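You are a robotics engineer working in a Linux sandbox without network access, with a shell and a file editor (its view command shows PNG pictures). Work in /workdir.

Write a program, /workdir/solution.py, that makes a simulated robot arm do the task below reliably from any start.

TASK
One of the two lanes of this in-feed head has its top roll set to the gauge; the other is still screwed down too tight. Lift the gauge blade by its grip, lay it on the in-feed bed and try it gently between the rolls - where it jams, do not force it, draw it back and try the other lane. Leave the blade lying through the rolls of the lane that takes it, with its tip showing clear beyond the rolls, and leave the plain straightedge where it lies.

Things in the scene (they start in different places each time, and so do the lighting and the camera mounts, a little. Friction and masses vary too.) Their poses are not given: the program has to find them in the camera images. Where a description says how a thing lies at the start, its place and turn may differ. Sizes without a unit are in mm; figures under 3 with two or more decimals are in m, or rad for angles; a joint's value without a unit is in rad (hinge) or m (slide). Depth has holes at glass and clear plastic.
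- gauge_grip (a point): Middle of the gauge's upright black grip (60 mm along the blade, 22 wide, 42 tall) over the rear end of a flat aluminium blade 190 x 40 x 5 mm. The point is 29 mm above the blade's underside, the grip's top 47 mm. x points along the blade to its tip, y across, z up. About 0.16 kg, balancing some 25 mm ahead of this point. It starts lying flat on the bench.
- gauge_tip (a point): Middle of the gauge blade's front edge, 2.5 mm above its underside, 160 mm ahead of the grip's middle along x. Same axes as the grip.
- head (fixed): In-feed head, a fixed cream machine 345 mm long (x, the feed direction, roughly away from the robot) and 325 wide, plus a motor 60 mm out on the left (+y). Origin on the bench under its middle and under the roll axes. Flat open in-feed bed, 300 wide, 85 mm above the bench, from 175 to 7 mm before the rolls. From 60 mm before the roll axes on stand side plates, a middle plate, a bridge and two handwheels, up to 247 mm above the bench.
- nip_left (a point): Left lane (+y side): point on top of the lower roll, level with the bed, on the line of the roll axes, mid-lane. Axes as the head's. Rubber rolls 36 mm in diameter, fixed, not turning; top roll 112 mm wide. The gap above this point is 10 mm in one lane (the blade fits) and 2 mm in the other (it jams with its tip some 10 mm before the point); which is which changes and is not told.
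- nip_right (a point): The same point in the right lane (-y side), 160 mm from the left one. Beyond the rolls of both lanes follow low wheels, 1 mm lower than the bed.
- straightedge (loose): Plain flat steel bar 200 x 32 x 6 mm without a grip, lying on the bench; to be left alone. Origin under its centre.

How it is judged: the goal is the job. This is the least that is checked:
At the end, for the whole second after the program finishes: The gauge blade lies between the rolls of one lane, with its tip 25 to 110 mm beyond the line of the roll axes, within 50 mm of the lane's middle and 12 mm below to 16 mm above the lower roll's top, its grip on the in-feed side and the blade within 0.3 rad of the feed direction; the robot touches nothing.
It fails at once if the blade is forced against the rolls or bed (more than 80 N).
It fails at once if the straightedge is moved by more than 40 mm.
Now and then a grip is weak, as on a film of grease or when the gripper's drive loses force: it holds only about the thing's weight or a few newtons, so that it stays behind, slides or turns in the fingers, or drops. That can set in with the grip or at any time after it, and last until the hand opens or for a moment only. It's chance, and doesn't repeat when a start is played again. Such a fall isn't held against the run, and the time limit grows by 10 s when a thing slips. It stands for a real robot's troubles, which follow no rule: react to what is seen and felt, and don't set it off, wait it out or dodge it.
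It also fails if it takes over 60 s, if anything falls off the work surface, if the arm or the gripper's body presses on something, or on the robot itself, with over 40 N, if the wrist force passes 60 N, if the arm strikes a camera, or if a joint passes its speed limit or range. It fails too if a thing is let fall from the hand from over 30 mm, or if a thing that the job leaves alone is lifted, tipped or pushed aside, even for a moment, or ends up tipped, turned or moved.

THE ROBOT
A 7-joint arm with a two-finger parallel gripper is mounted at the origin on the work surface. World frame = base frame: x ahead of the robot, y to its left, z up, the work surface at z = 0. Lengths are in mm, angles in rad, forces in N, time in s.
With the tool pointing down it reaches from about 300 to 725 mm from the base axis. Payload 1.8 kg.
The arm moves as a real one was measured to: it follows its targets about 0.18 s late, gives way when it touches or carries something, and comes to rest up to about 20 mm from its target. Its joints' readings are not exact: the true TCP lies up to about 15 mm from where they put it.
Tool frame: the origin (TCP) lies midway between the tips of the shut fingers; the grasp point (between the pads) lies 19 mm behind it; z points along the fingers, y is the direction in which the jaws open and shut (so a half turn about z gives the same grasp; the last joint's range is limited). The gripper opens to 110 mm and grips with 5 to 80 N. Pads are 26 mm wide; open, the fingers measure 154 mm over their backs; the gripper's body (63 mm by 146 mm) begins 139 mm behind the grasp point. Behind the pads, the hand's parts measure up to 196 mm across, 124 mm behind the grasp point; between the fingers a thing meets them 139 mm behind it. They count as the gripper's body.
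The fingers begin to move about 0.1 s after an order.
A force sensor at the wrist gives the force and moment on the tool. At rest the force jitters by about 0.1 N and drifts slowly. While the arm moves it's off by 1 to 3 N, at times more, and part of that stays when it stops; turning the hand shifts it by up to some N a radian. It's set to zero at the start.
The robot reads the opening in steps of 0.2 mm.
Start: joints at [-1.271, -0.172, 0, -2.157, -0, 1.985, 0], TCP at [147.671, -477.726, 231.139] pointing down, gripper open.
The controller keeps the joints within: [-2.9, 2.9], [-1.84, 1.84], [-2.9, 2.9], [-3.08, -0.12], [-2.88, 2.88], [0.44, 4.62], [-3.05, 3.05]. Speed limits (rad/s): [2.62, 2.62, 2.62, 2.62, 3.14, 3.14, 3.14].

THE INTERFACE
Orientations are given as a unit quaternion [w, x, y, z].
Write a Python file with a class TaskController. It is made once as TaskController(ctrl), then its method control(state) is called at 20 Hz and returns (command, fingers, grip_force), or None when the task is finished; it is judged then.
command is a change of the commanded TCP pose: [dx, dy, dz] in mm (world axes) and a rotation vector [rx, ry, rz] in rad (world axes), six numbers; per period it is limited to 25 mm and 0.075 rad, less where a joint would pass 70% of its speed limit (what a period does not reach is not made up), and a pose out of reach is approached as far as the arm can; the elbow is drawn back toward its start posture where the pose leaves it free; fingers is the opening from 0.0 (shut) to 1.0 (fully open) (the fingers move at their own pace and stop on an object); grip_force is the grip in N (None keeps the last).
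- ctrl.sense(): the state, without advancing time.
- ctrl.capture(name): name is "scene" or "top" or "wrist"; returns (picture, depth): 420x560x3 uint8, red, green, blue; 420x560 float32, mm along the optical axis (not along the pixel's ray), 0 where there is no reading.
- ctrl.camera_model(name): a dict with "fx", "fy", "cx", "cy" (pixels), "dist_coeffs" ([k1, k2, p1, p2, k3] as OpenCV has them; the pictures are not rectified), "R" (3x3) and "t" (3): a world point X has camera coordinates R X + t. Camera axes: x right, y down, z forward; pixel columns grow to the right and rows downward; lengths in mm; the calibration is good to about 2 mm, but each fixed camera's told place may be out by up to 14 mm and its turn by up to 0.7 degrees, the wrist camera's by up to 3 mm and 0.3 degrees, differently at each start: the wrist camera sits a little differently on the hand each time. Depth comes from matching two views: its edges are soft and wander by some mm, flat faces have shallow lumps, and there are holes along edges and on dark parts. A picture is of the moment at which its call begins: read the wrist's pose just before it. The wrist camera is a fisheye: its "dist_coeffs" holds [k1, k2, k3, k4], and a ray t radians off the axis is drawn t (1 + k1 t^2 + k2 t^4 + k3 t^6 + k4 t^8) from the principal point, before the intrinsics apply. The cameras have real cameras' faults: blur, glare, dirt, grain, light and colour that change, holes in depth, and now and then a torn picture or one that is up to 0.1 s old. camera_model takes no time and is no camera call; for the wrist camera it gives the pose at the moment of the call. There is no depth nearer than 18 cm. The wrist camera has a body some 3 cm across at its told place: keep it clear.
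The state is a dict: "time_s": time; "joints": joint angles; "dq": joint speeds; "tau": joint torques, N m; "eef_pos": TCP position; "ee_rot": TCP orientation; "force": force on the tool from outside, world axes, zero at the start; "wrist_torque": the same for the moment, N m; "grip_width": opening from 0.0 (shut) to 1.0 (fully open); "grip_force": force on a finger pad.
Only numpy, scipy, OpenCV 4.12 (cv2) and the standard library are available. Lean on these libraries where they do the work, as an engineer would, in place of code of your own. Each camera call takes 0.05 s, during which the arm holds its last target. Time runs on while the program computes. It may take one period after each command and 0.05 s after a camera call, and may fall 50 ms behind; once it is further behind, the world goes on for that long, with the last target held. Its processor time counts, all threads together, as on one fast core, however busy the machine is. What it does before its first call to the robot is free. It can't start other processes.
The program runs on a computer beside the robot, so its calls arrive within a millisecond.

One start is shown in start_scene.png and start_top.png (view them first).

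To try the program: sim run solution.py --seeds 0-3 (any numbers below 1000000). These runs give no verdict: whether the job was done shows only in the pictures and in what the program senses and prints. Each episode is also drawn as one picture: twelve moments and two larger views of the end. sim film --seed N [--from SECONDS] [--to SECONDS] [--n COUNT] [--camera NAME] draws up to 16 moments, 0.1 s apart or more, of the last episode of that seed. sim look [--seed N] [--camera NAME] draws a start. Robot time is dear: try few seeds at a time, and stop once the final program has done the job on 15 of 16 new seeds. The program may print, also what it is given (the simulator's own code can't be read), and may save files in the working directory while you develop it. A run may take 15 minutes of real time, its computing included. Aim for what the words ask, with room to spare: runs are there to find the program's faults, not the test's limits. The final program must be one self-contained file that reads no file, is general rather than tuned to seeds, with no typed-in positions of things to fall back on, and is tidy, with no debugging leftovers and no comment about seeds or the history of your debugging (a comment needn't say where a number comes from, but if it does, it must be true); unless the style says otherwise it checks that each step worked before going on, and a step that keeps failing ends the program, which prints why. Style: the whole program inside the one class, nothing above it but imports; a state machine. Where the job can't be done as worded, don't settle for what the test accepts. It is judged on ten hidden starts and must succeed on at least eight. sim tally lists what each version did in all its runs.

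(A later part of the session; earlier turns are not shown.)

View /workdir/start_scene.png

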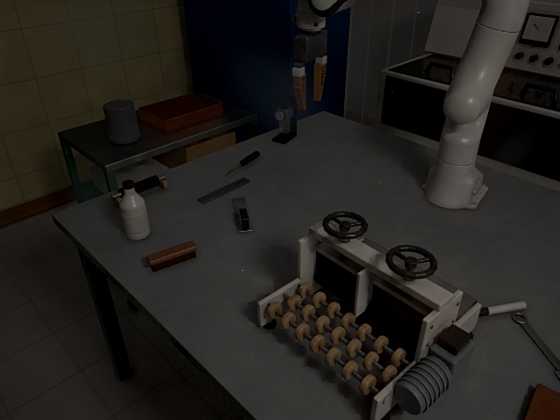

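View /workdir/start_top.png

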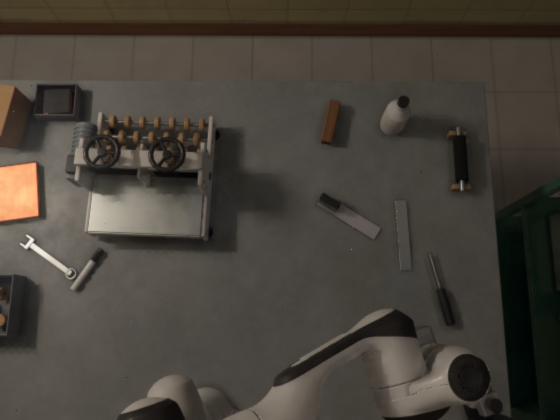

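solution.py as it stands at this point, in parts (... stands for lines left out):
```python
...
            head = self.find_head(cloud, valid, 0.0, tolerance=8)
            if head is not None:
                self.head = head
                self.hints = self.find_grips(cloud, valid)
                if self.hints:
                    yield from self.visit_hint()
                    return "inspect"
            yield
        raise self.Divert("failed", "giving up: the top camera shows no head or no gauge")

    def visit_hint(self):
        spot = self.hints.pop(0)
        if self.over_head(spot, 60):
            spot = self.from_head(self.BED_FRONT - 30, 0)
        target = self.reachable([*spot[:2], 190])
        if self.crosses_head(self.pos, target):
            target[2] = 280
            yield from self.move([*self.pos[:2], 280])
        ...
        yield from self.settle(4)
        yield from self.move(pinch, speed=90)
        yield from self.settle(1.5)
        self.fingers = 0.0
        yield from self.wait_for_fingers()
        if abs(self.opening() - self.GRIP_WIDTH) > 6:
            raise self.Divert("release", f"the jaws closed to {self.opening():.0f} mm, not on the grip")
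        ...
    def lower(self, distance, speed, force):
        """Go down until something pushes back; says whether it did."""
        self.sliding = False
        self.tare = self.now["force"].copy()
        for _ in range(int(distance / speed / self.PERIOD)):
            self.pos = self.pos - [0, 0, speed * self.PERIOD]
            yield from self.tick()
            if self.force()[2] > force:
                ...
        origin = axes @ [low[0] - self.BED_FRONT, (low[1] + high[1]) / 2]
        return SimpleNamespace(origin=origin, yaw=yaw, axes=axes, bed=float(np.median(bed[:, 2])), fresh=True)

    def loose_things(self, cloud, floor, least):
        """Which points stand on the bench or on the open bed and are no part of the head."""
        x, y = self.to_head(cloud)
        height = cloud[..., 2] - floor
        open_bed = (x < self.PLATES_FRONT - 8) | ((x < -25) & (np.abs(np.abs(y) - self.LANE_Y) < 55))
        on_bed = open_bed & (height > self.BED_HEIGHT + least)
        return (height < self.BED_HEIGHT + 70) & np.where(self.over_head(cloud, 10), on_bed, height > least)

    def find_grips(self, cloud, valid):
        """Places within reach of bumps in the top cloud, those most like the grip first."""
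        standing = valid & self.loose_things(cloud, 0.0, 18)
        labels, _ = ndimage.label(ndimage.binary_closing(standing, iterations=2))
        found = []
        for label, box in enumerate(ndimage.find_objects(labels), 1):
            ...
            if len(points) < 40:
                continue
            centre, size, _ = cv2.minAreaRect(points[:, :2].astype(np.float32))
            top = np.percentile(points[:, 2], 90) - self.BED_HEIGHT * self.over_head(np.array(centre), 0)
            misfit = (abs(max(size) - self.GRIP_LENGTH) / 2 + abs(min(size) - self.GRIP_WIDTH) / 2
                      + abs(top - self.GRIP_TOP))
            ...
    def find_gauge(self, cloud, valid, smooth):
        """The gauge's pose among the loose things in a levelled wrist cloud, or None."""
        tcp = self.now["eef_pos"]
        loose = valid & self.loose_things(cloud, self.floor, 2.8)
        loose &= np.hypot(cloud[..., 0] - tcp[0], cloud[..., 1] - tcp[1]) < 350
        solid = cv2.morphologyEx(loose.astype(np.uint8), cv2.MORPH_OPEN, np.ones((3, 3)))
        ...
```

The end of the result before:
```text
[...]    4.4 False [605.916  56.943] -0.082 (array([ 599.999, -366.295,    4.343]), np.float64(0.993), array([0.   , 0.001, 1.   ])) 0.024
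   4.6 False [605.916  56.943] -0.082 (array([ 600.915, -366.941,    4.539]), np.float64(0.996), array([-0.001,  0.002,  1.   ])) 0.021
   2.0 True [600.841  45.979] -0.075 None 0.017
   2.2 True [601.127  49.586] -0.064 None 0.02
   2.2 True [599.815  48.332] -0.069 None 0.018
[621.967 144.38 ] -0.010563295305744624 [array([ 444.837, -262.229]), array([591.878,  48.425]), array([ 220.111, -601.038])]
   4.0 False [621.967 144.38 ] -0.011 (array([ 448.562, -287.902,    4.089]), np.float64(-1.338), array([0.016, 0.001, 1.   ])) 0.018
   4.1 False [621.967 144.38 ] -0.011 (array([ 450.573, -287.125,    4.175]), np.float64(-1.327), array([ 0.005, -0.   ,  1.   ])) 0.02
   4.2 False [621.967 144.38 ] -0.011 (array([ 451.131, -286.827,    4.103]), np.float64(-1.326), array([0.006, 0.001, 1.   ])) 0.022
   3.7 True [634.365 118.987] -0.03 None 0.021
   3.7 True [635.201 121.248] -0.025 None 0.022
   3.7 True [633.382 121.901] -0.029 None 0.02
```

```bash
cd /workdir; python3 - <<'E'
s=open('solution.py').read()
s=s.replace("""        standing = valid & self.loose_things(cloud, 0.0, 18)
""","""        standing = valid & (cloud[..., 2] > 18) & ~self.over_head(cloud, 20)
""")
s=s.replace("np.percentile(points[:, 2], 90) - self.BED_HEIGHT * self.over_head(np.array(centre), 0)","np.percentile(points[:, 2], 90)")
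s=s.replace("Places within reach of bumps in the top cloud","Places within reach of bumps on the bench")
s=s.replace("""                self.hints = self.find_grips(cloud, valid)
""","""                self.hints = self.find_grips(cloud, valid)
                if self.visits["grasp"]:
                    self.hints.insert(1, self.from_head(self.BED_FRONT - 30, 0))
""")
s=s.replace("""        spot = self.hints.pop(0)
        if self.over_head(spot, 60):
            spot = self.from_head(self.BED_FRONT - 30, 0)
        target = self.reachable([*spot[:2], 190])
""","""        target = self.reachable([*self.hints.pop(0)[:2], 190])
""")
s=s.replace("""        self.fingers = 0.0
""","""        self.tare = self.now["force"].copy()
        self.fingers = 0.0
""")
s=s.replace("""    def loose_things(self, cloud, floor, least):""","""    def loose_things(self, cloud, least=2.8):""").replace("height = cloud[..., 2] - floor\n        open","height = cloud[..., 2] - self.floor\n        open").replace("self.loose_things(cloud, self.floor, 2.8)","self.loose_things(cloud)")
open('solution.py','w').write(s)
E
cat > tail.py <<'E'

import pickle, os
Base=TaskController
class Spy:
    def __init__(s,c): s.c=c; s.shots=[]; s.o=None
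    def sense(s): s.st=s.c.sense(); return s.st
    def camera_model(s,n): s.m=s.c.camera_model(n); return s.m
    def capture(s,n):
        r=s.c.capture(n); s.shots.append((n,s.st,s.m,r[0],r[1],s.o.state)); return r
class TaskController(Base):
    def __init__(s,c):
        np.set_printoptions(precision=1,suppress=True,linewidth=200)
        s.log=[]; s.spy=Spy(c); s.spy.o=s; super().__init__(s.spy)
        s.tag='%d'%(abs(c.camera_model('top')['t'][0])*100)
    def enter(s,st):
        h=s.hold
        print('%5.1f > %-9s'%(s.now['time_s'],st),s.now['eef_pos'],'e',s.error[:3],s.error[3:]*1000,'F',s.force(),'q7 %.2f'%s.now['joints'][6],'' if h is None else 'hold %.1f %.1f %.3f'%(h.reach,h.drop,h.pitch), ('bedgap %.1f'%(s.now['eef_pos'][2]-h.drop-s.head.bed) if st in('feed','withdraw','release') and h else ''))
        super().enter(st)
    def control(s,st):
        r=super().control(st)
        s.log.append((s.state,st,s.pos.copy(),s.trim.copy(),s.error.copy(),s.force(),s.tip_x(st['eef_pos']) if s.hold else 0,s.hold))
        if r is not None and 'inject' in globals(): r=inject(s,r)
        if r is None:
            print('tag',s.tag); pickle.dump((s.log,s.spy.shots),open('data/r%s.pkl'%s.tag,'wb'))
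        return r
E
cat solution.py tail.py > dev.py; sim run dev.py --seeds 0-2
```

```text
seed 0: ran (29.5 s)
  peaks (forces smoothed over 0.04 s; joint_speed as a share of its limit): {'wrist_N': 3.83, 'joint_speed': 0.4}
  printed:
      0.0 > survey    [ 147.3 -476.5  230.1] e [0. 0. 0.] [0. 0. 0.] F [0. 0. 0.] q7 0.00  
      1.9 > inspect   [ 545.5 -228.4  188.8] e [27.2  4.  -0.5] [-0.4 13.8 30.5] F [ 2.2  1.  -0.5] q7 0.03  
      5.5 > inspect   [ 584.3 -248.4  113.1] e [11.1  2.5 -3.3] [  11.5  -45.3 -117.5] F [ 0.2 -0.9  0. ] q7 2.86  
      6.7 > grasp     [ 597.3 -247.3  109.3] e [-2.7  1.6  1.3] [0.9 1.1 6.6] F [ 0.6 -0.8  0.1] q7 2.93  
     10.5 > lift      [ 548.9 -235.8   19.4] e [-2.1  1.   0.6] [3.6 5.  4. ] F [-0.2 -0.2  1.2] q7 2.93 hold 144.3 12.8 -0.006 
     11.5 > carry     [ 554.7 -236.9   37.2] e [-5.9  1.1  5. ] [-1.6  0.   4.6] F [-0.1 -0.3 -2. ] q7 2.93 hold 144.0 12.7 -0.004 
     16.9 > align     [424.5  21.4 132.8] e [10.6  5.8 -2.8] [ -6.1 -10.8 106.2] F [-0.9  0.4 -1.5] q7 0.36 hold 143.0 12.7 -0.003 
     20.9 > lay       [491.4  13.2 108.6] e [-2.4  0.   1.2] [ 0.1  1.5 -1.4] F [-1.1  0.5 -1.3] q7 0.21 hold 138.4 12.6 -0.002 
     21.9 > feed      [487.1  13.1 103.3] e [ 2.5  0.1 -7.3] [  0.4 -11.6  -0. ] F [-0.1  0.1  2.7] q7 0.21 hold 144.8 12.8 -0.012 bedgap 0.1
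     25.6 > release   [572.5  -0.8 104. ] e [-5.1  0.8 -0.8] [ 0.9 -0.   0.4] F [-0.3 -0.2  3.9] q7 0.18 hold 144.8 12.8 -0.012 bedgap 0.9
     27.3 > inspect   [495.6  14.4 191.9] e [-40.8   4.    8.9] [ -7.7 -18.2 -21.9] F [-0.5  0.   0.9] q7 0.18 hold 144.8 12.8 -0.012 
     28.1 s inspect: the blade lies through the right lane, its tip 57 mm beyond the rolls
     28.1 > done      [465.4  18.8 191.9] e [-0.1 -1.4  3.7] [ -5.9 -13.2   2.1] F [0.5 0.1 0.9] q7 0.22 hold 144.8 12.8 -0.012 
    tag 21172
seed 1: ran (26.45 s, 0.05 s of it while the program computed)
  peaks (forces smoothed over 0.04 s; joint_speed as a share of its limit): {'wrist_N': 3.51, 'joint_speed': 0.41}
  printed:
      0.0 > survey    [ 147.3 -476.5  230.1] e [0. 0. 0.] [0. 0. 0.] F [0. 0. 0.] q7 -0.00  
      1.6 > inspect   [ 426.  -262.2  190. ] e [26.9  6.6 -1.5] [12.8 -6.2 61.1] F [ 0.9  3.1 -1.3] q7 -0.00  
      3.6 > inspect   [ 445.3 -256.8  116.2] e [ -3.9   2.7 -11.2] [ -12.1  -14.  -142. ] F [ 0.   0.  -1.9] q7 0.73  
      4.9 > grasp     [ 441.8 -255.   109.6] e [-0.2  0.3  0.1] [2.5 1.1 4.4] F [-0.   0.   0.3] q7 0.85  
      9.2 > lift      [ 457.2 -305.1   17.5] e [-0.7  0.6 -0.3] [ 1.8  5.  -3.3] F [0.3 0.  0.4] q7 0.77 hold 141.8 12.8 0.005 
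     10.2 > carry     [ 454.8 -303.7   41. ] e [ 2.4 -1.4 -1.1] [2.6 2.5 0.4] F [ 0.2  0.  -1.2] q7 0.77 hold 141.0 12.9 0.005 
     13.7 > align     [398.1  61.2 130.3] e [ 1.1 11.9 -2.5] [  0.1 -14.1  93.4] F [ 0.8  2.3 -2.2] q7 0.19 hold 141.2 12.8 0.006 
     17.1 > lay       [459.5  48.  108.6] e [-1.4 -0.2  0.2] [-0.2 -1.7 -1.3] F [ 0.4  0.5 -1.9] q7 0.14 hold 141.1 12.9 0.004 
     18.1 > feed      [459.9  47.5 101.9] e [-0.9  0.3 -7.3] [ 0.5 -7.8 -3.8] F [-0.2 -0.1  3.6] q7 0.14 hold 141.8 12.7 -0.000 bedgap 0.2
     22.1 > release   [548.3  45.8 102.6] e [-5.2  0.1 -0.7] [0.8 0.4 7.5] F [-0.1 -0.2  3.7] q7 0.14 hold 141.8 12.7 -0.000 bedgap 0.9
     23.9 > inspect   [466.4  46.2 190.4] e [-40.5   2.4   8.6] [ 12.1 -20.8  -9.4] F [-1.6 -0.2  2.7] q7 0.14 hold 141.8 12.7 -0.000 
     25.1 s inspect: the blade lies through the right lane, its tip 59 mm beyond the rolls
     25.1 > done      [436.5  47.6 193.3] e [-0.3  1.3  0.9] [-1.   0.7 -2.6] F [-0.2 -0.2  2. ] q7 0.15 hold 141.8 12.7 -0.000 
    tag 15137
seed 2: ran (26.15 s)
  peaks (forces smoothed over 0.04 s; joint_speed as a share of its limit): {'wrist_N': 3.22, 'joint_speed': 0.47}
  printed:
      0.0 > survey    [ 147.3 -476.5  230.1] e [0. 0. 0.] [0. 0. 0.] F [0. 0. 0.] q7 0.00  
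      1.9 > inspect   [ 593.  -346.8  188.1] e [27.5 -3.9  0.3] [ 2.6 16.2 27.2] F [0.4 0.7 0.2] q7 0.07  
      4.3 > inspect   [ 580.2 -394.5  114.1] e [-1.9 -2.9 -7.3] [-18.8 -14.6 109.2] F [-0.8 -0.  -0.8] q7 -1.42  
      4.5 > grasp     [ 579.4 -395.2  110.5] e [-0.1 -1.1 -1.5] [-21.6 -17.5  22.5] F [-0.   0.2 -0.1] q7 -1.49  
      8.8 > lift      [ 610.7 -357.6   16.3] e [-2.8  1.4  0.9] [ 3.4  6.5 -1.4] F [-0.3  0.3  0.3] q7 -1.47 hold 144.8 11.2 -0.003 
      9.8 > carry     [ 615.8 -360.4   34.4] e [-5.1  2.8  4.6] [0.7 1.2 0.2] F [-0.2  0.2 -1.7] q7 -1.47 hold 144.6 11.2 -0.002 
     13.9 > align     [379.2 -11.5 129. ] e [-3.6 13.9 -3.5] [  -6.6   -4.1 -108. ] F [ 0.3  2.1 -1. ] q7 -0.18 hold 144.7 11.2 -0.003 
     16.9 > lay       [419.3 -18.1 105.6] e [-1.3 -0.3  0.4] [-1.  -1.1  0.6] F [-0.1  0.  -1.8] q7 0.00 hold 144.6 11.2 -0.004 
     17.9 > feed      [419.7 -18.4  99. ] e [-0.8 -0.  -7.5] [-0.6 -7.5  0.6] F [-2.2 -0.   8.6] q7 0.02 hold 145.4 11.1 -0.011 bedgap 0.0
     21.9 > release   [508.9 -23.7  99.5] e [-4.5  0.2 -0.5] [-0.9 -0.   0.1] F [-0.3 -0.2  3.7] q7 0.05 hold 145.4 11.1 -0.011 bedgap 0.5
     23.6 > inspect   [427.6 -22.  189.3] e [-37.8   5.6   8.7] [ 13.4 -28.6   0.9] F [-0.3  0.   3.6] q7 0.05 hold 145.4 11.1 -0.011 
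     24.8 s inspect: the blade lies through the right lane, its tip 60 mm beyond the rolls
     24.8 > done      [399.8 -17.  192. ] e [-0.1  0.4  0.9] [-0.1  0.5  6.4] F [-0.1  0.3  1.9] q7 0.05 hold 145.4 11.1 -0.011 
    tag 23240
seed 0 drawn, picture: /workdir/pics/film_12_0.png
seed 1 drawn, picture: /workdir/pics/film_12_1.png
seed 2 drawn, picture: /workdir/pics/film_12_2.png
3 run
```

View /workdir/pics/film_12_0.png

```bash
cd /workdir; cat > lg.py <<'E'
import pickle,numpy as np,sys
np.set_printoptions(precision=1,suppress=True,linewidth=200,floatmode='fixed')
log,sh=pickle.load(open(f'data/r{sys.argv[1]}.pkl','rb'))
a,b,k=float(sys.argv[2]),float(sys.argv[3]),int(sys.argv[4])
for s,st,p,tr,e,F,tip,h in log[::k]:
    if a<=st['time_s']<=b: print('%.2f %-8s'%(st['time_s'],s),st['eef_pos'],'e',e[:3],e[3:]*1e3,'tr',tr[:3],tr[3:]*1e3,'F',F,'tip %.1f w %.1f g %.1f'%(tip,st['grip_width']*110,st['grip_force']),'' if h is None else '%.0f %.1f %.3f'%(h.reach,h.drop,h.pitch))
E
python3 lg.py 23240 4.5 10 3;python3 lg.py 23240 14 23 2
```

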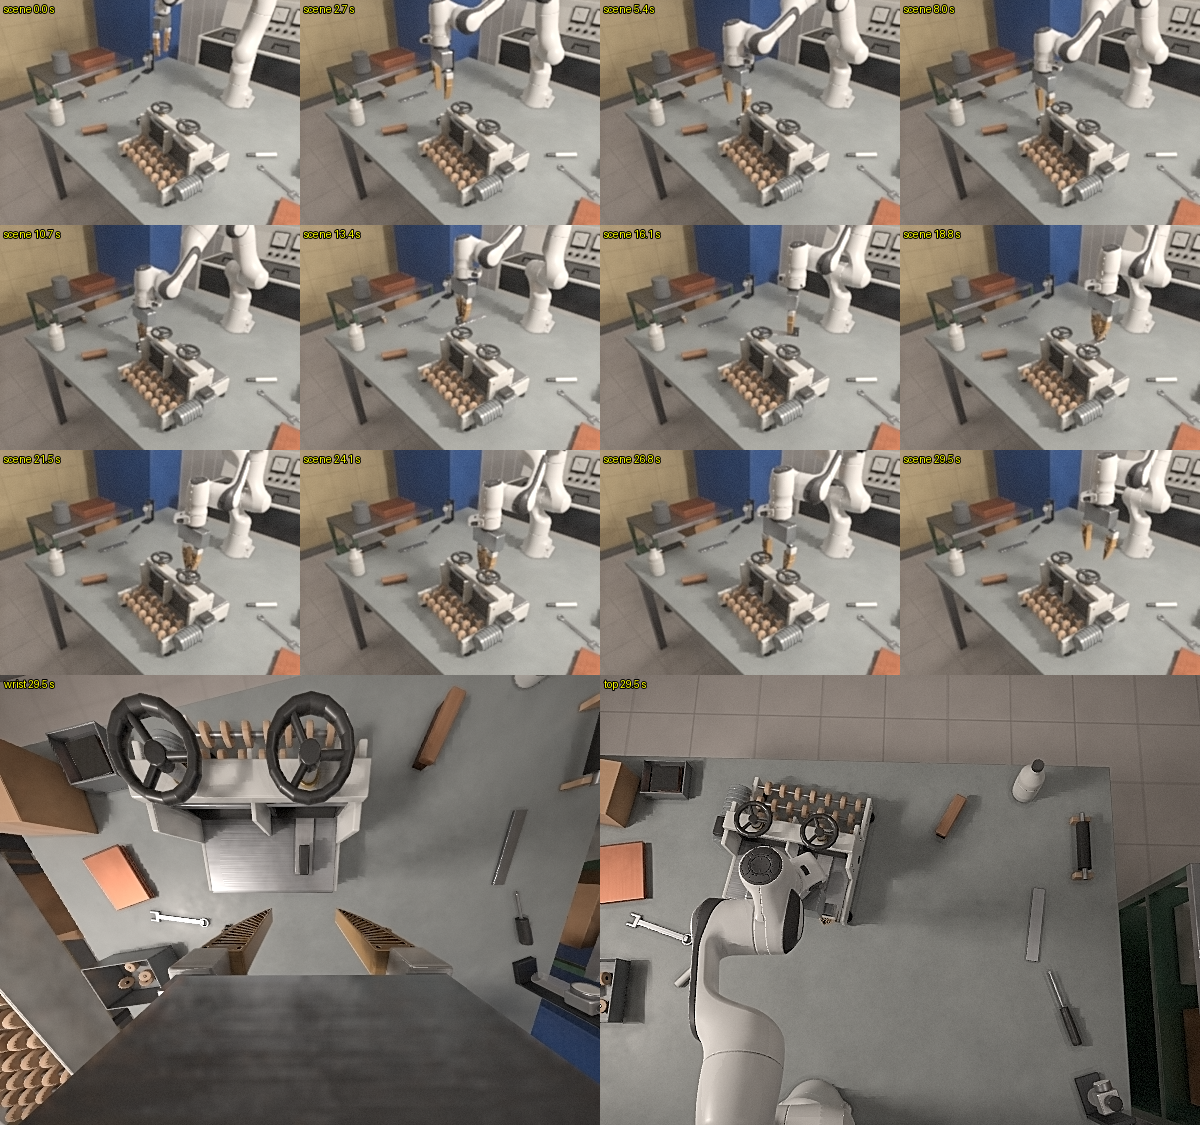

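```text
4.65 grasp    [ 579.6 -395.3  110.6] e [ 0.7  0.3 -2.9] [-17.2 -20.2   8.1] tr [ 1.7 -2.0  3.5] [-0.9  4.8 20.9] F [ 0.1 -0.0  0.1] tip 0.0 w 110.0 g 0.0 
4.80 grasp    [ 581.0 -396.0  110.2] e [  9.9  15.9 -17.3] [-14.6 -16.1   1.0] tr [ 1.6 -2.2  3.2] [-6.5 -0.5 22.4] F [-0.1  0.1  0.4] tip 0.0 w 84.1 g 0.0 
4.95 grasp    [ 586.2 -392.7  104.1] e [ 18.9  32.2 -30.7] [-6.3 -7.1 -9.8] tr [ 1.6 -2.2  3.2] [-6.5 -0.5 22.4] F [-0.9 -1.1  0.3] tip 0.0 w 61.5 g 0.0 
5.10 grasp    [ 596.8 -374.6   88.4] e [ 11.3  18.3 -19.3] [ -4.1  -5.7 -32.0] tr [ 1.6 -2.2  3.2] [-6.5 -0.5 22.4] F [ 0.7 -0.7 -1.2] tip 0.0 w 60.5 g 0.0 
5.25 grasp    [ 607.3 -355.6   72.1] e [ 0.9 -0.6 -3.0] [ -5.6  -9.5 -43.1] tr [ 1.6 -2.2  3.2] [-6.5 -0.5 22.4] F [ 1.1  1.9 -0.9] tip 0.0 w 60.5 g 0.0 
5.40 grasp    [ 609.1 -352.4   66.7] e [-1.0 -3.9  2.4] [ -2.5 -13.6 -46.5] tr [ 1.3 -3.5  3.6] [-8.3 -6.1  8.9] F [-0.0  1.3 -0.6] tip 0.0 w 60.5 g 0.0 
5.55 grasp    [ 607.7 -358.3   66.8] e [0.5 2.0 2.3] [  1.9 -10.8 -37.0] tr [ 1.3 -3.5  4.4] [ -7.9 -11.7  -4.6] F [-0.6  0.1  0.1] tip 0.0 w 60.5 g 0.0 
5.70 grasp    [ 607.3 -362.7   66.9] e [0.9 6.4 2.2] [  2.3  -4.7 -24.4] tr [ 1.6 -1.8  5.2] [ -6.8 -14.7 -17.0] F [-0.1 -0.3  0.1] tip 0.0 w 60.5 g 0.0 
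5.85 grasp    [ 608.4 -362.9   67.2] e [-0.2  6.6  2.0] [  1.3  -0.3 -12.3] tr [1.6 0.1 5.9] [ -6.1 -15.4 -24.3] F [-0.5 -0.5  0.1] tip 0.0 w 60.5 g 0.0 
6.00 grasp    [ 610.1 -360.5   68.1] e [-2.0  4.3  1.1] [ 0.8  1.8 -3.4] tr [1.2 1.8 6.3] [ -5.7 -14.9 -27.0] F [-0.1 -0.0 -0.1] tip 0.0 w 60.5 g 0.0 
6.15 grasp    [ 611.1 -358.2   69.0] e [-2.9  1.9  0.1] [0.8 2.3 1.3] tr [0.3 2.7 6.5] [ -5.3 -13.9 -27.0] F [-0.1  0.5 -0.0] tip 0.0 w 60.5 g 0.0 
6.30 grasp    [ 610.6 -356.8   69.5] e [-2.4  0.6 -0.5] [0.7 1.5 3.2] tr [-0.6  3.0  6.4] [ -5.0 -13.0 -25.8] F [ 0.3 -0.0 -0.2] tip 0.0 w 60.5 g 0.0 
6.45 grasp    [ 609.3 -356.5   69.5] e [-1.1  0.2 -4.4] [ 0.6 -0.1  5.5] tr [-1.1  3.1  6.2] [ -4.7 -12.9 -23.7] F [-0.0  0.0  0.3] tip 0.0 w 60.5 g 0.0 
6.60 grasp    [ 608.3 -356.6   68.4] e [ -0.2   0.3 -14.4] [ 1.1 -0.5  7.7] tr [-1.3  3.2  6.0] [ -4.3 -13.1 -20.6] F [-0.3 -0.5  0.2] tip 0.0 w 60.5 g 0.0 
6.75 grasp    [ 607.0 -356.1   63.4] e [  1.1  -0.1 -22.4] [2.2 0.4 8.7] tr [-1.2  3.2  5.4] [ -3.8 -13.1 -18.1] F [0.6 0.3 0.3] tip 0.0 w 60.5 g 0.0 
6.90 grasp    [ 604.6 -354.8   53.8] e [  3.4  -1.4 -25.7] [2.7 0.3 8.8] tr [-1.2  3.2  5.4] [ -3.8 -13.1 -18.1] F [-0.4  0.1  0.7] tip 0.0 w 60.5 g 0.0 
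7.05 grasp    [ 603.3 -353.9   40.8] e [  4.6  -2.3 -21.8] [ 2.4 -0.2  8.8] tr [-1.2  3.2  5.4] [ -3.8 -13.1 -18.1] F [-0.2  0.6  0.1] tip 0.0 w 60.5 g 0.0 
7.20 grasp    [ 602.8 -353.6   27.6] e [  5.1  -2.6 -10.5] [ 1.6 -1.1  9.2] tr [-0.1  2.6  4.1] [ -3.3 -13.4 -15.3] F [ 0.1 -0.1 -0.3] tip 0.0 w 60.5 g 0.0 
7.35 grasp    [ 602.7 -353.5   19.6] e [ 5.2 -2.7 -2.4] [ 0.8 -2.2 10.0] tr [1.7 1.8 2.8] [ -2.8 -14.3 -11.0] F [-0.5  0.3 -0.5] tip 0.0 w 60.5 g 0.0 
7.50 grasp    [ 602.8 -353.5   17.4] e [ 5.1 -2.7 -0.3] [ 0.7 -2.2 11.0] tr [3.4 0.9 2.6] [ -2.5 -15.3  -6.2] F [-0.1  0.1 -0.1] tip 0.0 w 60.5 g 0.0 
7.65 grasp    [ 603.2 -353.5   17.4] e [ 4.7 -2.7 -0.3] [ 1.1 -1.1 11.9] tr [5.0 0.0 2.5] [ -2.0 -16.0  -0.9] F [-0.3 -0.0  0.1] tip 0.0 w 60.5 g 0.0 
7.80 grasp    [ 603.4 -353.5   17.5] e [ 4.5 -2.7 -0.3] [ 1.3 -0.8 12.6] tr [ 6.4 -0.9  2.4] [ -1.5 -16.3   4.7] F [-0.3  0.1  0.1] tip 0.0 w 60.5 g 0.0 
7.95 grasp    [ 603.9 -353.6   17.8] e [ 4.0 -2.5 -0.6] [ 1.6 -0.1 11.3] tr [ 7.8 -1.8  2.2] [ -0.8 -16.5  10.1] F [-0.4  0.1  0.1] tip 0.0 w 60.5 g 0.0 
8.10 grasp    [ 605.3 -354.5   18.2] e [ 2.6 -1.7 -1.1] [1.9 2.1 6.8] tr [ 8.9 -2.4  1.9] [ -0.0 -16.0  13.9] F [0.1 0.1 0.8] tip 0.0 w 60.5 g 0.0 
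8.25 grasp    [ 607.0 -355.6   18.0] e [ 0.9 -0.6 -0.9] [2.2 4.2 2.6] tr [ 9.4 -2.7  1.6] [  1.0 -14.3  15.6] F [-0.2  0.3  0.1] tip 0.0 w 60.5 g 0.0 
8.40 grasp    [ 608.5 -356.6   17.3] e [-0.5  0.4 -0.2] [ 2.5  5.4 -0.2] tr [ 9.3 -2.7  1.5] [  2.1 -12.1  15.9] F [ 0.1  0.2 -0.0] tip 0.0 w 60.5 g 0.0 
8.55 grasp    [ 609.6 -357.2   16.6] e [-1.7  1.0  0.5] [ 2.8  6.1 -1.4] tr [ 8.9 -2.4  1.6] [ 3.3 -9.4 15.4] F [-0.0  0.2 -0.0] tip 0.0 w 60.5 g 0.0 
8.70 grasp    [ 610.4 -357.5   16.2] e [-2.5  1.3  0.9] [ 3.2  6.6 -1.5] tr [ 8.2 -2.0  1.8] [ 4.7 -6.5 14.7] F [-0.1  0.1  0.1] tip 0.0 w 34.6 g 0.0 
8.85 lift     [ 610.7 -357.6   16.3] e [0.0 0.0 0.1] [ 3.5  6.5 -1.4] tr [ 7.3 -1.6  2.1] [ 6.2 -3.6 14.1] F [-0.3  0.3  0.3] tip 108.6 w 19.9 g 50.0 145 11.2 -0.003
9.05 lift     [ 610.8 -357.7   16.3] e [-0.0  0.1  3.4] [ 3.0  5.5 -1.0] tr [ 6.6 -1.2  2.3] [ 7.7 -0.8 13.5] F [-0.5  0.1  0.1] tip 108.7 w 19.9 g 50.0 145 11.2 -0.003
9.20 lift     [ 611.1 -357.8   16.3] e [-0.3  0.2 12.7] [ 1.0  2.0 -0.2] tr [ 6.6 -1.2  2.5] [ 8.4  0.6 13.3] F [-0.2  0.3 -1.7] tip 109.0 w 19.9 g 50.0 145 11.2 -0.003
9.35 lift     [ 611.3 -358.1   18.5] e [-0.6  0.5 18.2] [-0.5 -1.8  0.3] tr [ 6.4 -1.1  4.1] [ 8.4  0.3 13.4] F [ 0.1  0.5 -1.8] tip 109.3 w 19.9 g 50.0 145 11.2 -0.003
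9.50 lift     [ 613.5 -359.3   24.5] e [-2.8  1.7 13.7] [-0.8 -2.4  0.5] tr [ 5.8 -0.7  6.1] [ 8.1 -0.8 13.6] F [-0.1 -0.2 -2.1] tip 111.6 w 19.9 g 50.0 145 11.2 -0.003
9.65 lift     [ 615.6 -360.3   30.4] e [-4.8  2.7  7.9] [0.2 0.1 0.4] tr [4.3 0.1 8.1] [ 8.0 -1.1 13.8] F [ 0.4 -0.3 -1.3] tip 113.7 w 19.9 g 50.0 145 11.2 -0.003
9.80 lift     [ 615.8 -360.4   33.7] e [-5.1  2.8  4.6] [0.7 1.2 0.2] tr [2.7 1.0 9.8] [ 8.3 -0.7 14.0] F [-0.1 -0.0 -1.8] tip 113.9 w 19.9 g 50.0 145 11.2 -0.003
10.00 carry    [ 615.6 -360.3   35.9] e [-4.8  2.7  6.5] [ 0.7  1.0 -0.1] tr [ 1.1  1.9 10.8] [ 8.6 -0.2 13.9] F [-0.4  0.3 -1.5] tip 113.6 w 19.9 g 50.0 145 11.2 -0.002
14.05 align    [379.1  -2.8 129.2] e [-3.6 -1.6 -3.9] [ -2.2  -1.0 -52.4] tr [-0.2  2.2  9.4] [ 5.0 -3.6 10.8] F [ 0.3  1.0 -1.4] tip -76.4 w 19.9 g 50.0 145 11.2 -0.003
14.15 align    [378.7  -2.4 129.0] e [-3.2 -2.0 -3.7] [ -4.3  -1.0 -42.4] tr [-1.0  1.8  8.5] [ 3.9 -3.9  1.8] F [ 0.3  0.4 -1.6] tip -76.8 w 19.9 g 50.0 145 11.2 -0.003
14.25 align    [378.0  -2.6 128.9] e [-2.4 -1.7 -3.5] [ -9.2  -0.8 -32.2] tr [-1.5  1.4  7.8] [ 1.6 -4.2 -7.2] F [ 0.1  0.1 -1.7] tip -77.6 w 19.9 g 50.0 145 11.2 -0.003
14.35 align    [376.9  -2.3 128.5] e [-1.4 -2.1 -3.1] [-14.6  -1.1 -21.1] tr [-1.9  1.0  7.0] [ -2.4  -4.5 -14.4] F [-0.1 -0.2 -1.7] tip -78.6 w 19.9 g 50.0 145 11.2 -0.003
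14.45 align    [375.6  -1.8 127.9] e [-0.1 -2.5 -2.5] [-16.7  -2.3 -11.0] tr [-2.0  0.4  6.5] [ -7.4  -5.0 -18.4] F [ 0.0  0.0 -1.7] tip -79.9 w 19.9 g 50.0 145 11.2 -0.003
14.55 align    [374.3  -1.9 127.4] e [ 1.2 -2.5 -2.0] [-14.1  -4.1  -3.2] tr [-1.8 -0.1  6.0] [-11.8  -6.1 -19.9] F [-0.4  0.2 -2.0] tip -81.3 w 19.9 g 50.0 145 11.2 -0.003
14.65 align    [373.2  -2.1 127.0] e [ 2.4 -2.3 -1.7] [-9.4 -5.8  1.8] tr [-1.4 -0.7  5.6] [-15.0  -7.7 -19.7] F [-0.0  0.3 -1.5] tip -82.4 w 19.9 g 50.0 145 11.2 -0.003
14.75 align    [372.3  -2.4 126.9] e [ 3.4 -2.0 -1.6] [  4.7 -17.8   4.7] tr [-0.7 -1.1  5.3] [-16.8  -9.8 -18.5] F [ 0.2  0.1 -1.5] tip -78.8 w 19.9 g 50.0 145 11.2 -0.004
14.95 align    [371.4  -2.9 126.9] e [ 6.0 -2.1 -2.4] [  9.2 -18.4   6.7] tr [ 0.2 -1.4  4.9] [-15.4 -13.7 -16.8] F [-0.3  0.3 -1.6] tip -79.7 w 19.9 g 50.0 145 11.2 -0.004
15.05 align    [372.4  -2.9 126.6] e [10.2 -3.8 -4.5] [  5.3 -12.4  10.4] tr [ 1.1 -1.8  4.6] [-13.5 -18.1 -14.6] F [-0.1  0.4 -1.6] tip -78.7 w 19.9 g 50.0 145 11.2 -0.004
15.15 align    [374.1  -4.3 126.3] e [16.3 -5.0 -7.7] [ 3.6 -3.3 14.7] tr [ 1.8 -2.0  4.2] [-12.4 -20.2 -12.0] F [-0.3  0.6 -1.6] tip -76.8 w 19.9 g 50.0 145 11.2 -0.004
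15.25 align    [377.5  -7.2 126.2] e [ 21.5  -4.9 -11.5] [ 6.1  7.9 16.9] tr [ 2.2 -2.0  3.9] [-11.8 -20.1 -10.6] F [-1.4  0.7 -1.7] tip -73.3 w 19.9 g 50.0 145 11.2 -0.004
15.35 align    [382.6 -10.9 124.4] e [ 24.8  -3.9 -13.5] [ 9.9 18.9 17.1] tr [ 2.2 -2.0  3.9] [-11.8 -20.1 -10.6] F [-0.7  0.6 -0.6] tip -68.0 w 19.9 g 50.0 145 11.2 -0.004
15.45 align    [387.9 -14.6 119.9] e [ 26.3  -2.5 -12.1] [12.8 24.1 15.6] tr [ 2.2 -2.0  3.9] [-11.8 -20.1 -10.6] F [-0.6 -0.1 -1.1] tip -62.5 w 19.9 g 50.0 145 11.2 -0.004
15.55 align    [394.1 -17.6 114.9] e [23.5 -0.6 -8.7] [13.1 23.8 12.0] tr [ 2.2 -2.0  3.9] [-11.8 -20.1 -10.6] F [-0.5  0.2 -1.7] tip -56.1 w 19.9 g 50.0 145 11.2 -0.004
15.65 align    [400.8 -19.6 110.5] e [17.4  1.2 -4.5] [10.8 21.0  8.0] tr [ 2.8 -1.7  3.6] [-10.1 -17.0  -9.7] F [ 0.5  0.2 -1.7] tip -49.2 w 19.9 g 50.0 145 11.2 -0.004
15.75 align    [406.1 -20.6 107.0] e [12.0  2.2 -1.0] [ 6.9 16.7  5.1] tr [ 4.2 -1.2  3.4] [ -7.8 -11.7  -8.1] F [ 0.2  0.4 -1.6] tip -43.9 w 19.9 g 50.0 145 11.2 -0.004
15.85 align    [409.2 -20.5 104.8] e [9.0 2.2 1.2] [ 2.7 11.2  2.8] tr [ 5.5 -0.7  3.5] [-6.6 -8.0 -7.1] F [-0.2  0.2 -1.6] tip -40.8 w 19.9 g 50.0 145 11.2 -0.004
15.95 align    [411.9 -19.9 104.0] e [6.3 1.5 2.0] [-0.2  8.8 -0.3] tr [ 6.8 -0.3  3.9] [-6.5 -5.2 -6.9] F [ 0.6 -0.1 -1.7] tip -38.2 w 19.9 g 50.0 145 11.2 -0.004
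16.05 align    [414.4 -19.1 104.2] e [3.7 0.7 1.9] [-1.9  8.8 -3.7] tr [ 7.8 -0.1  4.4] [-7.0 -2.6 -7.8] F [-0.1  0.1 -1.6] tip -35.7 w 19.9 g 50.0 145 11.2 -0.004
16.15 align    [416.8 -18.5 104.7] e [1.4 0.1 1.3] [-2.2  9.8 -5.3] tr [ 8.2 -0.1  4.7] [-7.6  0.2 -9.3] F [-0.3 -0.0 -1.9] tip -33.3 w 19.9 g 50.0 145 11.2 -0.004
16.25 align    [418.8 -18.1 105.3] e [-0.7 -0.3  0.7] [-1.8 10.8 -5.4] tr [ 8.2 -0.1  4.9] [ -8.2   3.4 -11.0] F [-0.1  0.1 -1.6] tip -31.3 w 19.9 g 50.0 145 11.2 -0.004
16.35 align    [420.4 -17.9 105.6] e [-2.2 -0.5  0.4] [-1.2 11.3 -4.7] tr [ 7.7 -0.2  5.0] [ -8.6   6.8 -12.4] F [ 0.3  0.2 -1.4] tip -29.8 w 19.9 g 50.0 145 11.2 -0.004
16.45 align    [421.2 -17.8 105.6] e [-3.1 -0.6  0.4] [-0.9 10.4 -3.4] tr [ 7.1 -0.3  5.1] [ -8.9  10.0 -13.6] F [-0.1  0.2 -1.9] tip -29.0 w 19.9 g 50.0 145 11.2 -0.004
16.55 align    [421.1 -17.8 105.5] e [-3.0 -0.6  0.5] [-0.8  7.5 -2.1] tr [ 6.4 -0.5  5.2] [ -9.1  12.5 -14.3] F [ 0.1  0.0 -1.8] tip -29.1 w 19.9 g 50.0 145 11.2 -0.004
16.65 align    [420.6 -17.9 105.4] e [-2.5 -0.5  0.6] [-0.9  4.1 -1.0] tr [ 5.9 -0.6  5.3] [ -9.4  14.0 -14.7] F [-0.1  0.1 -1.7] tip -29.6 w 19.9 g 50.0 145 11.2 -0.004
16.75 align    [420.1 -17.9 105.5] e [-1.9 -0.4  0.5] [-1.0  1.3 -0.2] tr [ 5.4 -0.7  5.4] [ -9.7  14.6 -14.8] F [-0.2  0.0 -1.6] tip -30.1 w 19.9 g 50.0 145 11.2 -0.004
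16.85 align    [419.6 -18.1 105.6] e [-1.4 -0.3  0.4] [-1.0 -0.5  0.4] tr [ 5.1 -0.7  5.5] [-10.0  14.5 -14.7] F [-0.0 -0.1 -1.7] tip -30.6 w 19.9 g 50.0 145 11.2 -0.004
16.95 lay      [419.3 -18.1 105.6] e [-1.1 -0.3 -0.3] [-1.0 -1.5  0.6] tr [ 4.8 -0.8  5.6] [-10.3  14.1 -14.5] F [0.0 0.0 0.0] tip -30.9 w 19.9 g 50.0 145 11.2 -0.004
17.05 lay      [419.1 -18.1 105.7] e [-0.9 -0.2 -1.8] [-0.9 -1.9  0.6] tr [ 4.6 -0.9  5.7] [-10.5  13.6 -14.3] F [-0.1  0.1 -0.0] tip -31.1 w 19.9 g 50.0 145 11.2 -0.004
17.15 lay      [419.1 -18.2 105.7] e [-0.9 -0.2 -3.2] [-0.8 -1.9  0.6] tr [ 4.4 -0.9  5.7] [-10.8  13.0 -14.1] F [-0.1  0.3  0.1] tip -31.1 w 19.9 g 50.0 145 11.2 -0.004
17.25 lay      [418.9 -18.2 105.4] e [-0.7 -0.2 -4.3] [-0.6 -2.7  0.5] tr [ 4.2 -0.9  5.4] [-11.0  12.3 -14.0] F [0.1 0.3 0.0] tip -31.3 w 19.9 g 50.0 145 11.2 -0.004
17.35 lay      [418.5 -18.2 104.7] e [-0.3 -0.2 -5.0] [-0.6 -4.5  0.5] tr [ 4.1 -1.0  5.0] [-11.2  11.1 -13.8] F [0.0 0.6 0.1] tip -31.7 w 19.9 g 50.0 145 11.2 -0.004
17.45 lay      [417.9 -18.2 103.6] e [ 0.3 -0.2 -5.2] [-0.7 -7.2  0.5] tr [ 4.1 -1.0  4.4] [-11.4   9.1 -13.7] F [ 0.1  0.3 -0.3] tip -32.3 w 19.9 g 50.0 145 11.2 -0.004
17.55 lay      [417.1 -18.2 102.2] e [ 1.1 -0.2 -5.3] [ -0.9 -10.4   0.5] tr [ 4.3 -1.1  3.9] [-11.6   6.3 -13.5] F [0.1 0.3 0.2] tip -33.1 w 19.9 g 50.0 145 11.2 -0.004
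17.65 lay      [416.4 -18.2 100.9] e [ 1.8 -0.2 -5.4] [ -1.1 -13.6   0.6] tr [ 4.7 -1.1  3.3] [-12.0   2.4 -13.3] F [0.1 0.0 1.0] tip -33.8 w 19.9 g 50.0 145 11.2 -0.004
17.75 lay      [417.0 -18.2 100.3] e [ 1.2 -0.2 -6.2] [ -1.1 -12.6   0.6] tr [ 5.0 -1.2  2.6] [-12.3  -1.5 -13.2] F [-0.5  0.1  0.8] tip -33.2 w 19.9 g 50.0 145 11.2 -0.004
17.85 lay      [418.3 -18.3 100.0] e [-0.1 -0.1 -7.3] [-0.7 -9.4  0.6] tr [ 5.1 -1.2  1.7] [-12.6  -4.6 -13.0] F [-0.2  0.2  1.4] tip -31.9 w 19.9 g 50.0 145 11.2 -0.004
17.95 feed     [419.7 -18.4  99.0] e [-0.8  0.0  0.0] [-0.4 -5.1  0.6] tr [ 4.9 -1.2  1.7] [-12.7  -6.5 -12.8] F [-2.2 -0.0  8.6] tip -29.6 w 19.9 g 50.0 145 11.1 -0.011
18.10 feed     [421.1 -18.5  99.0] e [-0.6 -0.0 -0.0] [-0.3 -0.4  0.6] tr [ 4.4 -1.2  2.1] [-12.8  -6.7 -12.6] F [-0.2  0.3  3.5] tip -28.2 w 19.9 g 50.0 145 11.1 -0.011
18.20 feed     [421.1 -18.5  99.0] e [ 1.0 -0.1 -0.0] [-0.6 -0.3  0.3] tr [ 4.0 -1.1  2.1] [-12.9  -6.8 -12.5] F [0.2 0.1 1.5] tip -28.2 w 19.9 g 50.0 145 11.1 -0.011
18.30 feed     [421.2 -18.5  99.1] e [ 2.6 -0.2 -0.1] [-0.6 -0.1  0.1] tr [ 3.7 -1.1  2.1] [-13.1  -6.9 -12.5] F [-0.0  0.3  0.6] tip -28.2 w 19.9 g 50.0 145 11.1 -0.011
18.40 feed     [421.2 -18.6  99.1] e [ 4.2 -0.3 -0.1] [-0.1 -0.2 -0.2] tr [ 3.9 -1.2  2.0] [-13.2  -6.9 -12.5] F [0.0 0.3 0.2] tip -28.2 w 19.9 g 50.0 145 11.1 -0.011
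18.50 feed     [421.2 -18.6  99.1] e [ 5.8 -0.4 -0.1] [ 0.3 -0.2 -0.3] tr [ 4.4 -1.2  2.0] [-13.2  -7.0 -12.6] F [-0.1  0.6  0.7] tip -28.2 w 19.9 g 50.0 145 11.1 -0.011
18.60 feed     [421.1 -18.6  99.1] e [ 7.4 -0.5 -0.1] [ 0.5 -0.2 -0.3] tr [ 5.2 -1.2  2.0] [-13.0  -7.0 -12.7] F [-0.1  0.4  1.1] tip -28.2 w 19.9 g 50.0 145 11.1 -0.011
18.70 feed     [421.3 -18.6  99.1] e [ 8.8 -0.5 -0.1] [ 0.8 -0.1 -0.4] tr [ 6.4 -1.3  2.0] [-12.8  -7.1 -12.8] F [-0.4  0.1  1.4] tip -28.0 w 19.9 g 50.0 145 11.1 -0.011
18.80 feed     [422.2 -18.9  99.1] e [ 9.5 -0.4 -0.1] [ 1.2  0.4 -0.3] tr [ 7.7 -1.3  1.9] [-12.5  -7.0 -12.9] F [-0.2  0.4  1.2] tip -27.1 w 19.9 g 50.0 145 11.1 -0.011
18.90 feed     [424.2 -19.1  99.1] e [ 9.2 -0.2 -0.1] [ 1.3  0.8 -0.3] tr [ 9.0 -1.4  1.9] [-12.1  -6.8 -13.0] F [-0.2  0.3  0.8] tip -25.1 w 19.9 g 50.0 145 11.1 -0.011
19.00 feed     [426.8 -19.3  99.1] e [ 8.1 -0.1 -0.2] [ 0.9  1.0 -0.2] tr [10.1 -1.3  1.9] [-11.8  -6.5 -13.0] F [-0.3  0.3  0.6] tip -22.5 w 19.9 g 50.0 145 11.1 -0.011
19.10 feed     [429.9 -19.4  99.1] e [ 6.6 -0.1 -0.2] [ 0.3  1.2 -0.1] tr [11.0 -1.3  1.8] [-11.6  -6.2 -13.1] F [-0.2 -0.0  1.1] tip -19.4 w 19.9 g 50.0 145 11.1 -0.011
19.20 feed     [433.0 -19.5  99.1] e [ 5.1 -0.1 -0.2] [-0.2  1.4 -0.0] tr [11.5 -1.3  1.8] [-11.7  -5.7 -13.1] F [-0.6 -0.1  1.6] tip -16.3 w 19.9 g 50.0 145 11.1 -0.011
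19.30 feed     [436.0 -19.6  99.2] e [ 3.7 -0.2 -0.2] [-0.7  1.7 -0.0] tr [11.7 -1.3  1.8] [-11.9  -5.2 -13.1] F [-0.1  0.0  1.7] tip -13.3 w 19.9 g 50.0 145 11.1 -0.011
19.40 feed     [438.7 -19.6  99.2] e [ 2.6 -0.2 -0.2] [-0.9  2.1 -0.0] tr [11.6 -1.3  1.7] [-12.1  -4.6 -13.1] F [-0.4  0.2  1.8] tip -10.6 w 19.9 g 50.0 145 11.1 -0.011
19.50 feed     [441.0 -19.6  99.2] e [ 1.9 -0.3 -0.2] [-0.9  2.4 -0.1] tr [11.4 -1.3  1.7] [-12.4  -4.0 -13.1] F [-0.1  0.1  1.6] tip -8.3 w 19.9 g 50.0 145 11.1 -0.011
19.60 feed     [443.0 -19.7  99.2] e [ 1.5 -0.4 -0.2] [-0.8  2.7 -0.1] tr [11.0 -1.3  1.6] [-12.6  -3.2 -13.2] F [-0.5 -0.0  1.9] tip -6.3 w 19.9 g 50.0 145 11.1 -0.011
19.70 feed     [444.7 -19.7  99.2] e [ 1.4 -0.4 -0.2] [-0.7  3.0 -0.2] tr [10.6 -1.4  1.6] [-12.9  -2.3 -13.2] F [-0.5  0.1  1.9] tip -4.6 w 19.9 g 50.0 145 11.1 -0.011
19.80 feed     [446.3 -19.8  99.2] e [ 1.5 -0.5 -0.2] [-0.6  3.2 -0.2] tr [10.2 -1.4  1.5] [-13.0  -1.4 -13.3] F [-0.5  0.1  2.5] tip -3.1 w 19.9 g 50.0 145 11.1 -0.011
19.90 feed     [447.8 -19.9  99.2] e [ 1.5 -0.5 -0.3] [-0.5  3.5 -0.2] tr [ 9.9 -1.5  1.5] [-13.2  -0.3 -13.4] F [-0.8  0.4  2.1] tip -1.5 w 19.9 g 50.0 145 11.1 -0.011
20.00 feed     [449.3 -20.0  99.2] e [ 1.6 -0.5 -0.3] [-0.4  3.8 -0.2] tr [ 9.5 -1.6  1.4] [-13.3   0.8 -13.4] F [-0.5 -0.1  2.2] tip -0.0 w 19.9 g 50.0 145 11.1 -0.011
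20.10 feed     [450.8 -20.1  99.3] e [ 1.7 -0.5 -0.3] [-0.3  4.0 -0.2] tr [ 9.2 -1.6  1.4] [-13.4   2.0 -13.5] F [-0.6  0.2  2.3] tip 1.5 w 19.9 g 50.0 145 11.1 -0.011
20.20 feed     [452.4 -20.2  99.2] e [ 1.7 -0.4 -0.3] [-0.3  4.3 -0.3] tr [ 8.8 -1.7  1.3] [-13.5   3.2 -13.6] F [-0.6  0.5  2.7] tip 3.1 w 19.9 g 50.0 145 11.1 -0.011
20.30 feed     [454.1 -20.3  99.3] e [ 1.6 -0.4 -0.3] [-0.4  4.7 -0.2] tr [ 8.5 -1.7  1.3] [-13.6   4.6 -13.7] F [-0.6  0.0  2.7] tip 4.8 w 19.9 g 50.0 145 11.1 -0.011
20.40 feed     [455.8 -20.5  99.3] e [ 1.5 -0.4 -0.3] [-0.4  5.1 -0.2] tr [ 8.1 -1.8  1.2] [-13.7   6.1 -13.7] F [-0.3  0.3  2.7] tip 6.5 w 19.9 g 50.0 145 11.1 -0.011
20.50 feed     [457.5 -20.6  99.3] e [ 2.8 -0.5 -0.3] [-0.4  5.4 -0.2] tr [ 7.7 -1.8  1.2] [-13.8   7.7 -13.8] F [-0.7  0.5  2.9] tip 8.2 w 19.9 g 50.0 145 11.1 -0.011
20.60 feed     [459.3 -20.6  99.3] e [ 5.5 -0.7 -0.3] [-0.4  5.8 -0.3] tr [ 7.3 -1.9  1.2] [-14.0   9.4 -13.9] F [-0.6  0.5  2.8] tip 10.0 w 19.9 g 50.0 145 11.1 -0.011
20.70 feed     [461.7 -20.8  99.3] e [ 7.6 -0.8 -0.4] [-0.3  6.5 -0.4] tr [ 6.9 -1.9  1.2] [-14.0  11.3 -14.0] F [-0.5  0.8  2.3] tip 12.4 w 19.9 g 50.0 145 11.1 -0.011
20.80 feed     [465.0 -21.0  99.3] e [ 8.8 -0.9 -0.4] [-0.2  6.5 -0.4] tr [ 6.8 -2.0  1.1] [-14.1  13.3 -14.1] F [-0.7  0.3  2.7] tip 15.8 w 19.9 g 50.0 145 11.1 -0.011
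20.90 feed     [468.9 -21.2  99.3] e [ 9.4 -1.0 -0.3] [-0.3  5.2 -0.4] tr [ 6.9 -2.1  1.1] [-14.2  15.0 -14.2] F [-1.0 -0.4  2.7] tip 19.6 w 19.9 g 50.0 145 11.1 -0.011
21.00 feed     [473.4 -21.5  99.3] e [ 9.4 -1.0 -0.4] [-0.5  4.0 -0.4] tr [ 7.0 -2.2  1.1] [-14.3  16.3 -14.4] F [-0.5  0.3  3.0] tip 24.1 w 19.9 g 50.0 145 11.1 -0.011
21.10 feed     [478.3 -21.8  99.3] e [ 9.0 -0.9 -0.4] [-0.7  3.4 -0.3] tr [ 7.0 -2.2  1.1] [-14.5  17.3 -14.5] F [-0.4  0.5  2.8] tip 29.1 w 19.9 g 50.0 145 11.1 -0.011
21.20 feed     [483.3 -22.2  99.4] e [ 8.4 -0.9 -0.4] [-0.9  2.8 -0.3] tr [ 6.9 -2.3  1.0] [-14.8  18.2 -14.6] F [-1.1  0.4  2.7] tip 34.1 w 19.9 g 50.0 145 11.1 -0.011
21.30 feed     [488.2 -22.5  99.4] e [ 8.0 -0.8 -0.4] [-0.9  2.4 -0.2] tr [ 6.7 -2.4  0.9] [-15.1  19.0 -14.6] F [-0.7  0.9  2.5] tip 39.0 w 19.9 g 50.0 145 11.1 -0.011
21.40 feed     [493.0 -22.8  99.4] e [ 7.8 -0.8 -0.4] [-0.9  1.9 -0.2] tr [ 6.5 -2.4  0.8] [-15.3  19.6 -14.7] F [-0.6  0.0  2.3] tip 43.8 w 19.9 g 50.0 145 11.1 -0.011
21.50 feed     [497.5 -23.1  99.5] e [ 7.7 -0.8 -0.5] [-0.9  1.4 -0.2] tr [ 6.2 -2.5  0.8] [-15.6  20.0 -14.7] F [-0.1  0.3  2.7] tip 48.3 w 19.9 g 50.0 145 11.1 -0.011
21.60 feed     [501.9 -23.4  99.5] e [ 4.3 -0.6 -0.5] [-0.8  0.8 -0.1] tr [ 5.9 -2.5  0.7] [-15.8  20.3 -14.8] F [-1.0  0.0  2.9] tip 52.7 w 19.9 g 50.0 145 11.1 -0.011
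21.70 feed     [506.0 -23.6  99.5] e [-2.0  0.1 -0.5] [-0.8  0.4 -0.1] tr [ 5.7 -2.6  0.8] [-16.1  20.5 -14.8] F [-0.6 -0.2  3.9] tip 56.8 w 19.9 g 50.0 145 11.1 -0.011
21.80 feed     [508.5 -23.8  99.5] e [-4.5  0.2 -0.5] [-0.9 -0.0  0.1] tr [ 5.3 -2.6  1.0] [-16.3  20.5 -14.8] F [-0.3 -0.1  3.6] tip 59.4 w 19.9 g 50.0 145 11.1 -0.011
21.90 release  [508.8 -23.8  99.5] e [ 0.0  0.0 -0.0] [-0.7 -0.4  0.2] tr [ 4.2 -2.6  0.9] [-16.6  20.4 -14.8] F [-0.1 -0.1  2.9] tip 59.7 w 19.9 g 50.0 145 11.1 -0.011
22.00 release  [509.0 -23.8  99.5] e [-0.1  0.0  0.0] [-0.1 -0.9  0.2] tr [ 3.2 -2.5  0.7] [-16.7  20.2 -14.7] F [-0.1 -0.1  2.1] tip 59.8 w 28.9 g 0.0 145 11.1 -0.011
22.10 release  [509.4 -23.7  98.9] e [-0.5 -0.0  0.6] [ 0.2 -2.2  0.1] tr [ 3.1 -2.5  0.8] [-16.6  19.6 -14.7] F [ 0.1 -0.1  2.2] tip 60.2 w 55.2 g 0.0 145 11.1 -0.011
22.20 release  [509.3 -23.7  98.1] e [-0.5 -0.1  1.4] [ 0.1 -3.7  0.0] tr [ 2.9 -2.5  1.1] [-16.6  18.6 -14.7] F [-0.1  0.2  2.2] tip 60.1 w 60.0 g 0.0 145 11.1 -0.011
22.30 release  [509.1 -23.6  97.7] e [-0.3 -0.1  2.2] [ 0.1 -4.5  0.0] tr [ 2.9 -2.6  1.5] [-16.5  17.3 -14.7] F [0.2 0.3 2.0] tip 59.9 w 60.5 g 0.0 145 11.1 -0.011
22.40 release  [509.1 -23.7  97.7] e [-0.3 -0.1  7.7] [ 0.1 -4.5  0.1] tr [ 2.8 -2.6  1.9] [-16.5  16.0 -14.6] F [-0.1  0.1  2.1] tip 59.9 w 60.5 g 0.0 145 11.1 -0.011
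22.50 release  [509.3 -23.7  97.8] e [-0.5 -0.0 23.9] [ 0.1 -4.2  0.2] tr [ 2.7 -2.6  2.3] [-16.5  14.7 -14.6] F [-0.3 -0.0  1.6] tip 60.1 w 60.5 g 0.0 145 11.1 -0.011
22.60 release  [509.9 -23.8  99.8] e [-1.1  0.1 41.9] [ 0.2 -5.9  0.3] tr [ 2.7 -2.6  2.3] [-16.5  14.7 -14.6] F [-0.2 -0.6  0.9] tip 60.8 w 60.5 g 0.0 145 11.1 -0.011
22.70 release  [510.9 -24.0 107.5] e [-2.0  0.2 45.1] [  0.8 -11.6   0.7] tr [ 2.7 -2.6  2.3] [-16.5  14.7 -14.6] F [-0.1  0.3  1.1] tip 61.7 w 60.5 g 0.0 145 11.1 -0.011
22.80 release  [512.5 -24.4 122.7] e [-3.7  0.6 31.8] [  2.1 -14.2   1.3] tr [ 2.7 -2.6  2.3] [-16.5  14.7 -14.6] F [-0.5 -0.4  1.8] tip 63.4 w 60.5 g 0.0 145 11.1 -0.011
22.90 release  [514.4 -24.7 139.5] e [-7.5  1.1 15.7] [ 3.7 -9.7  1.9] tr [ 2.7 -2.6  2.3] [-16.5  14.7 -14.6] F [-0.2 -0.6  3.1] tip 65.2 w 60.5 g 0.0 145 11.1 -0.011
23.00 release  [515.1 -24.9 150.6] e [-18.9   2.0   8.3] [ 4.9 -3.3  2.3] tr [ 1.4 -2.3  3.4] [-15.1  13.3 -13.9] F [-0.5 -0.3  3.6] tip 66.0 w 69.7 g 0.0 145 11.1 -0.011
```

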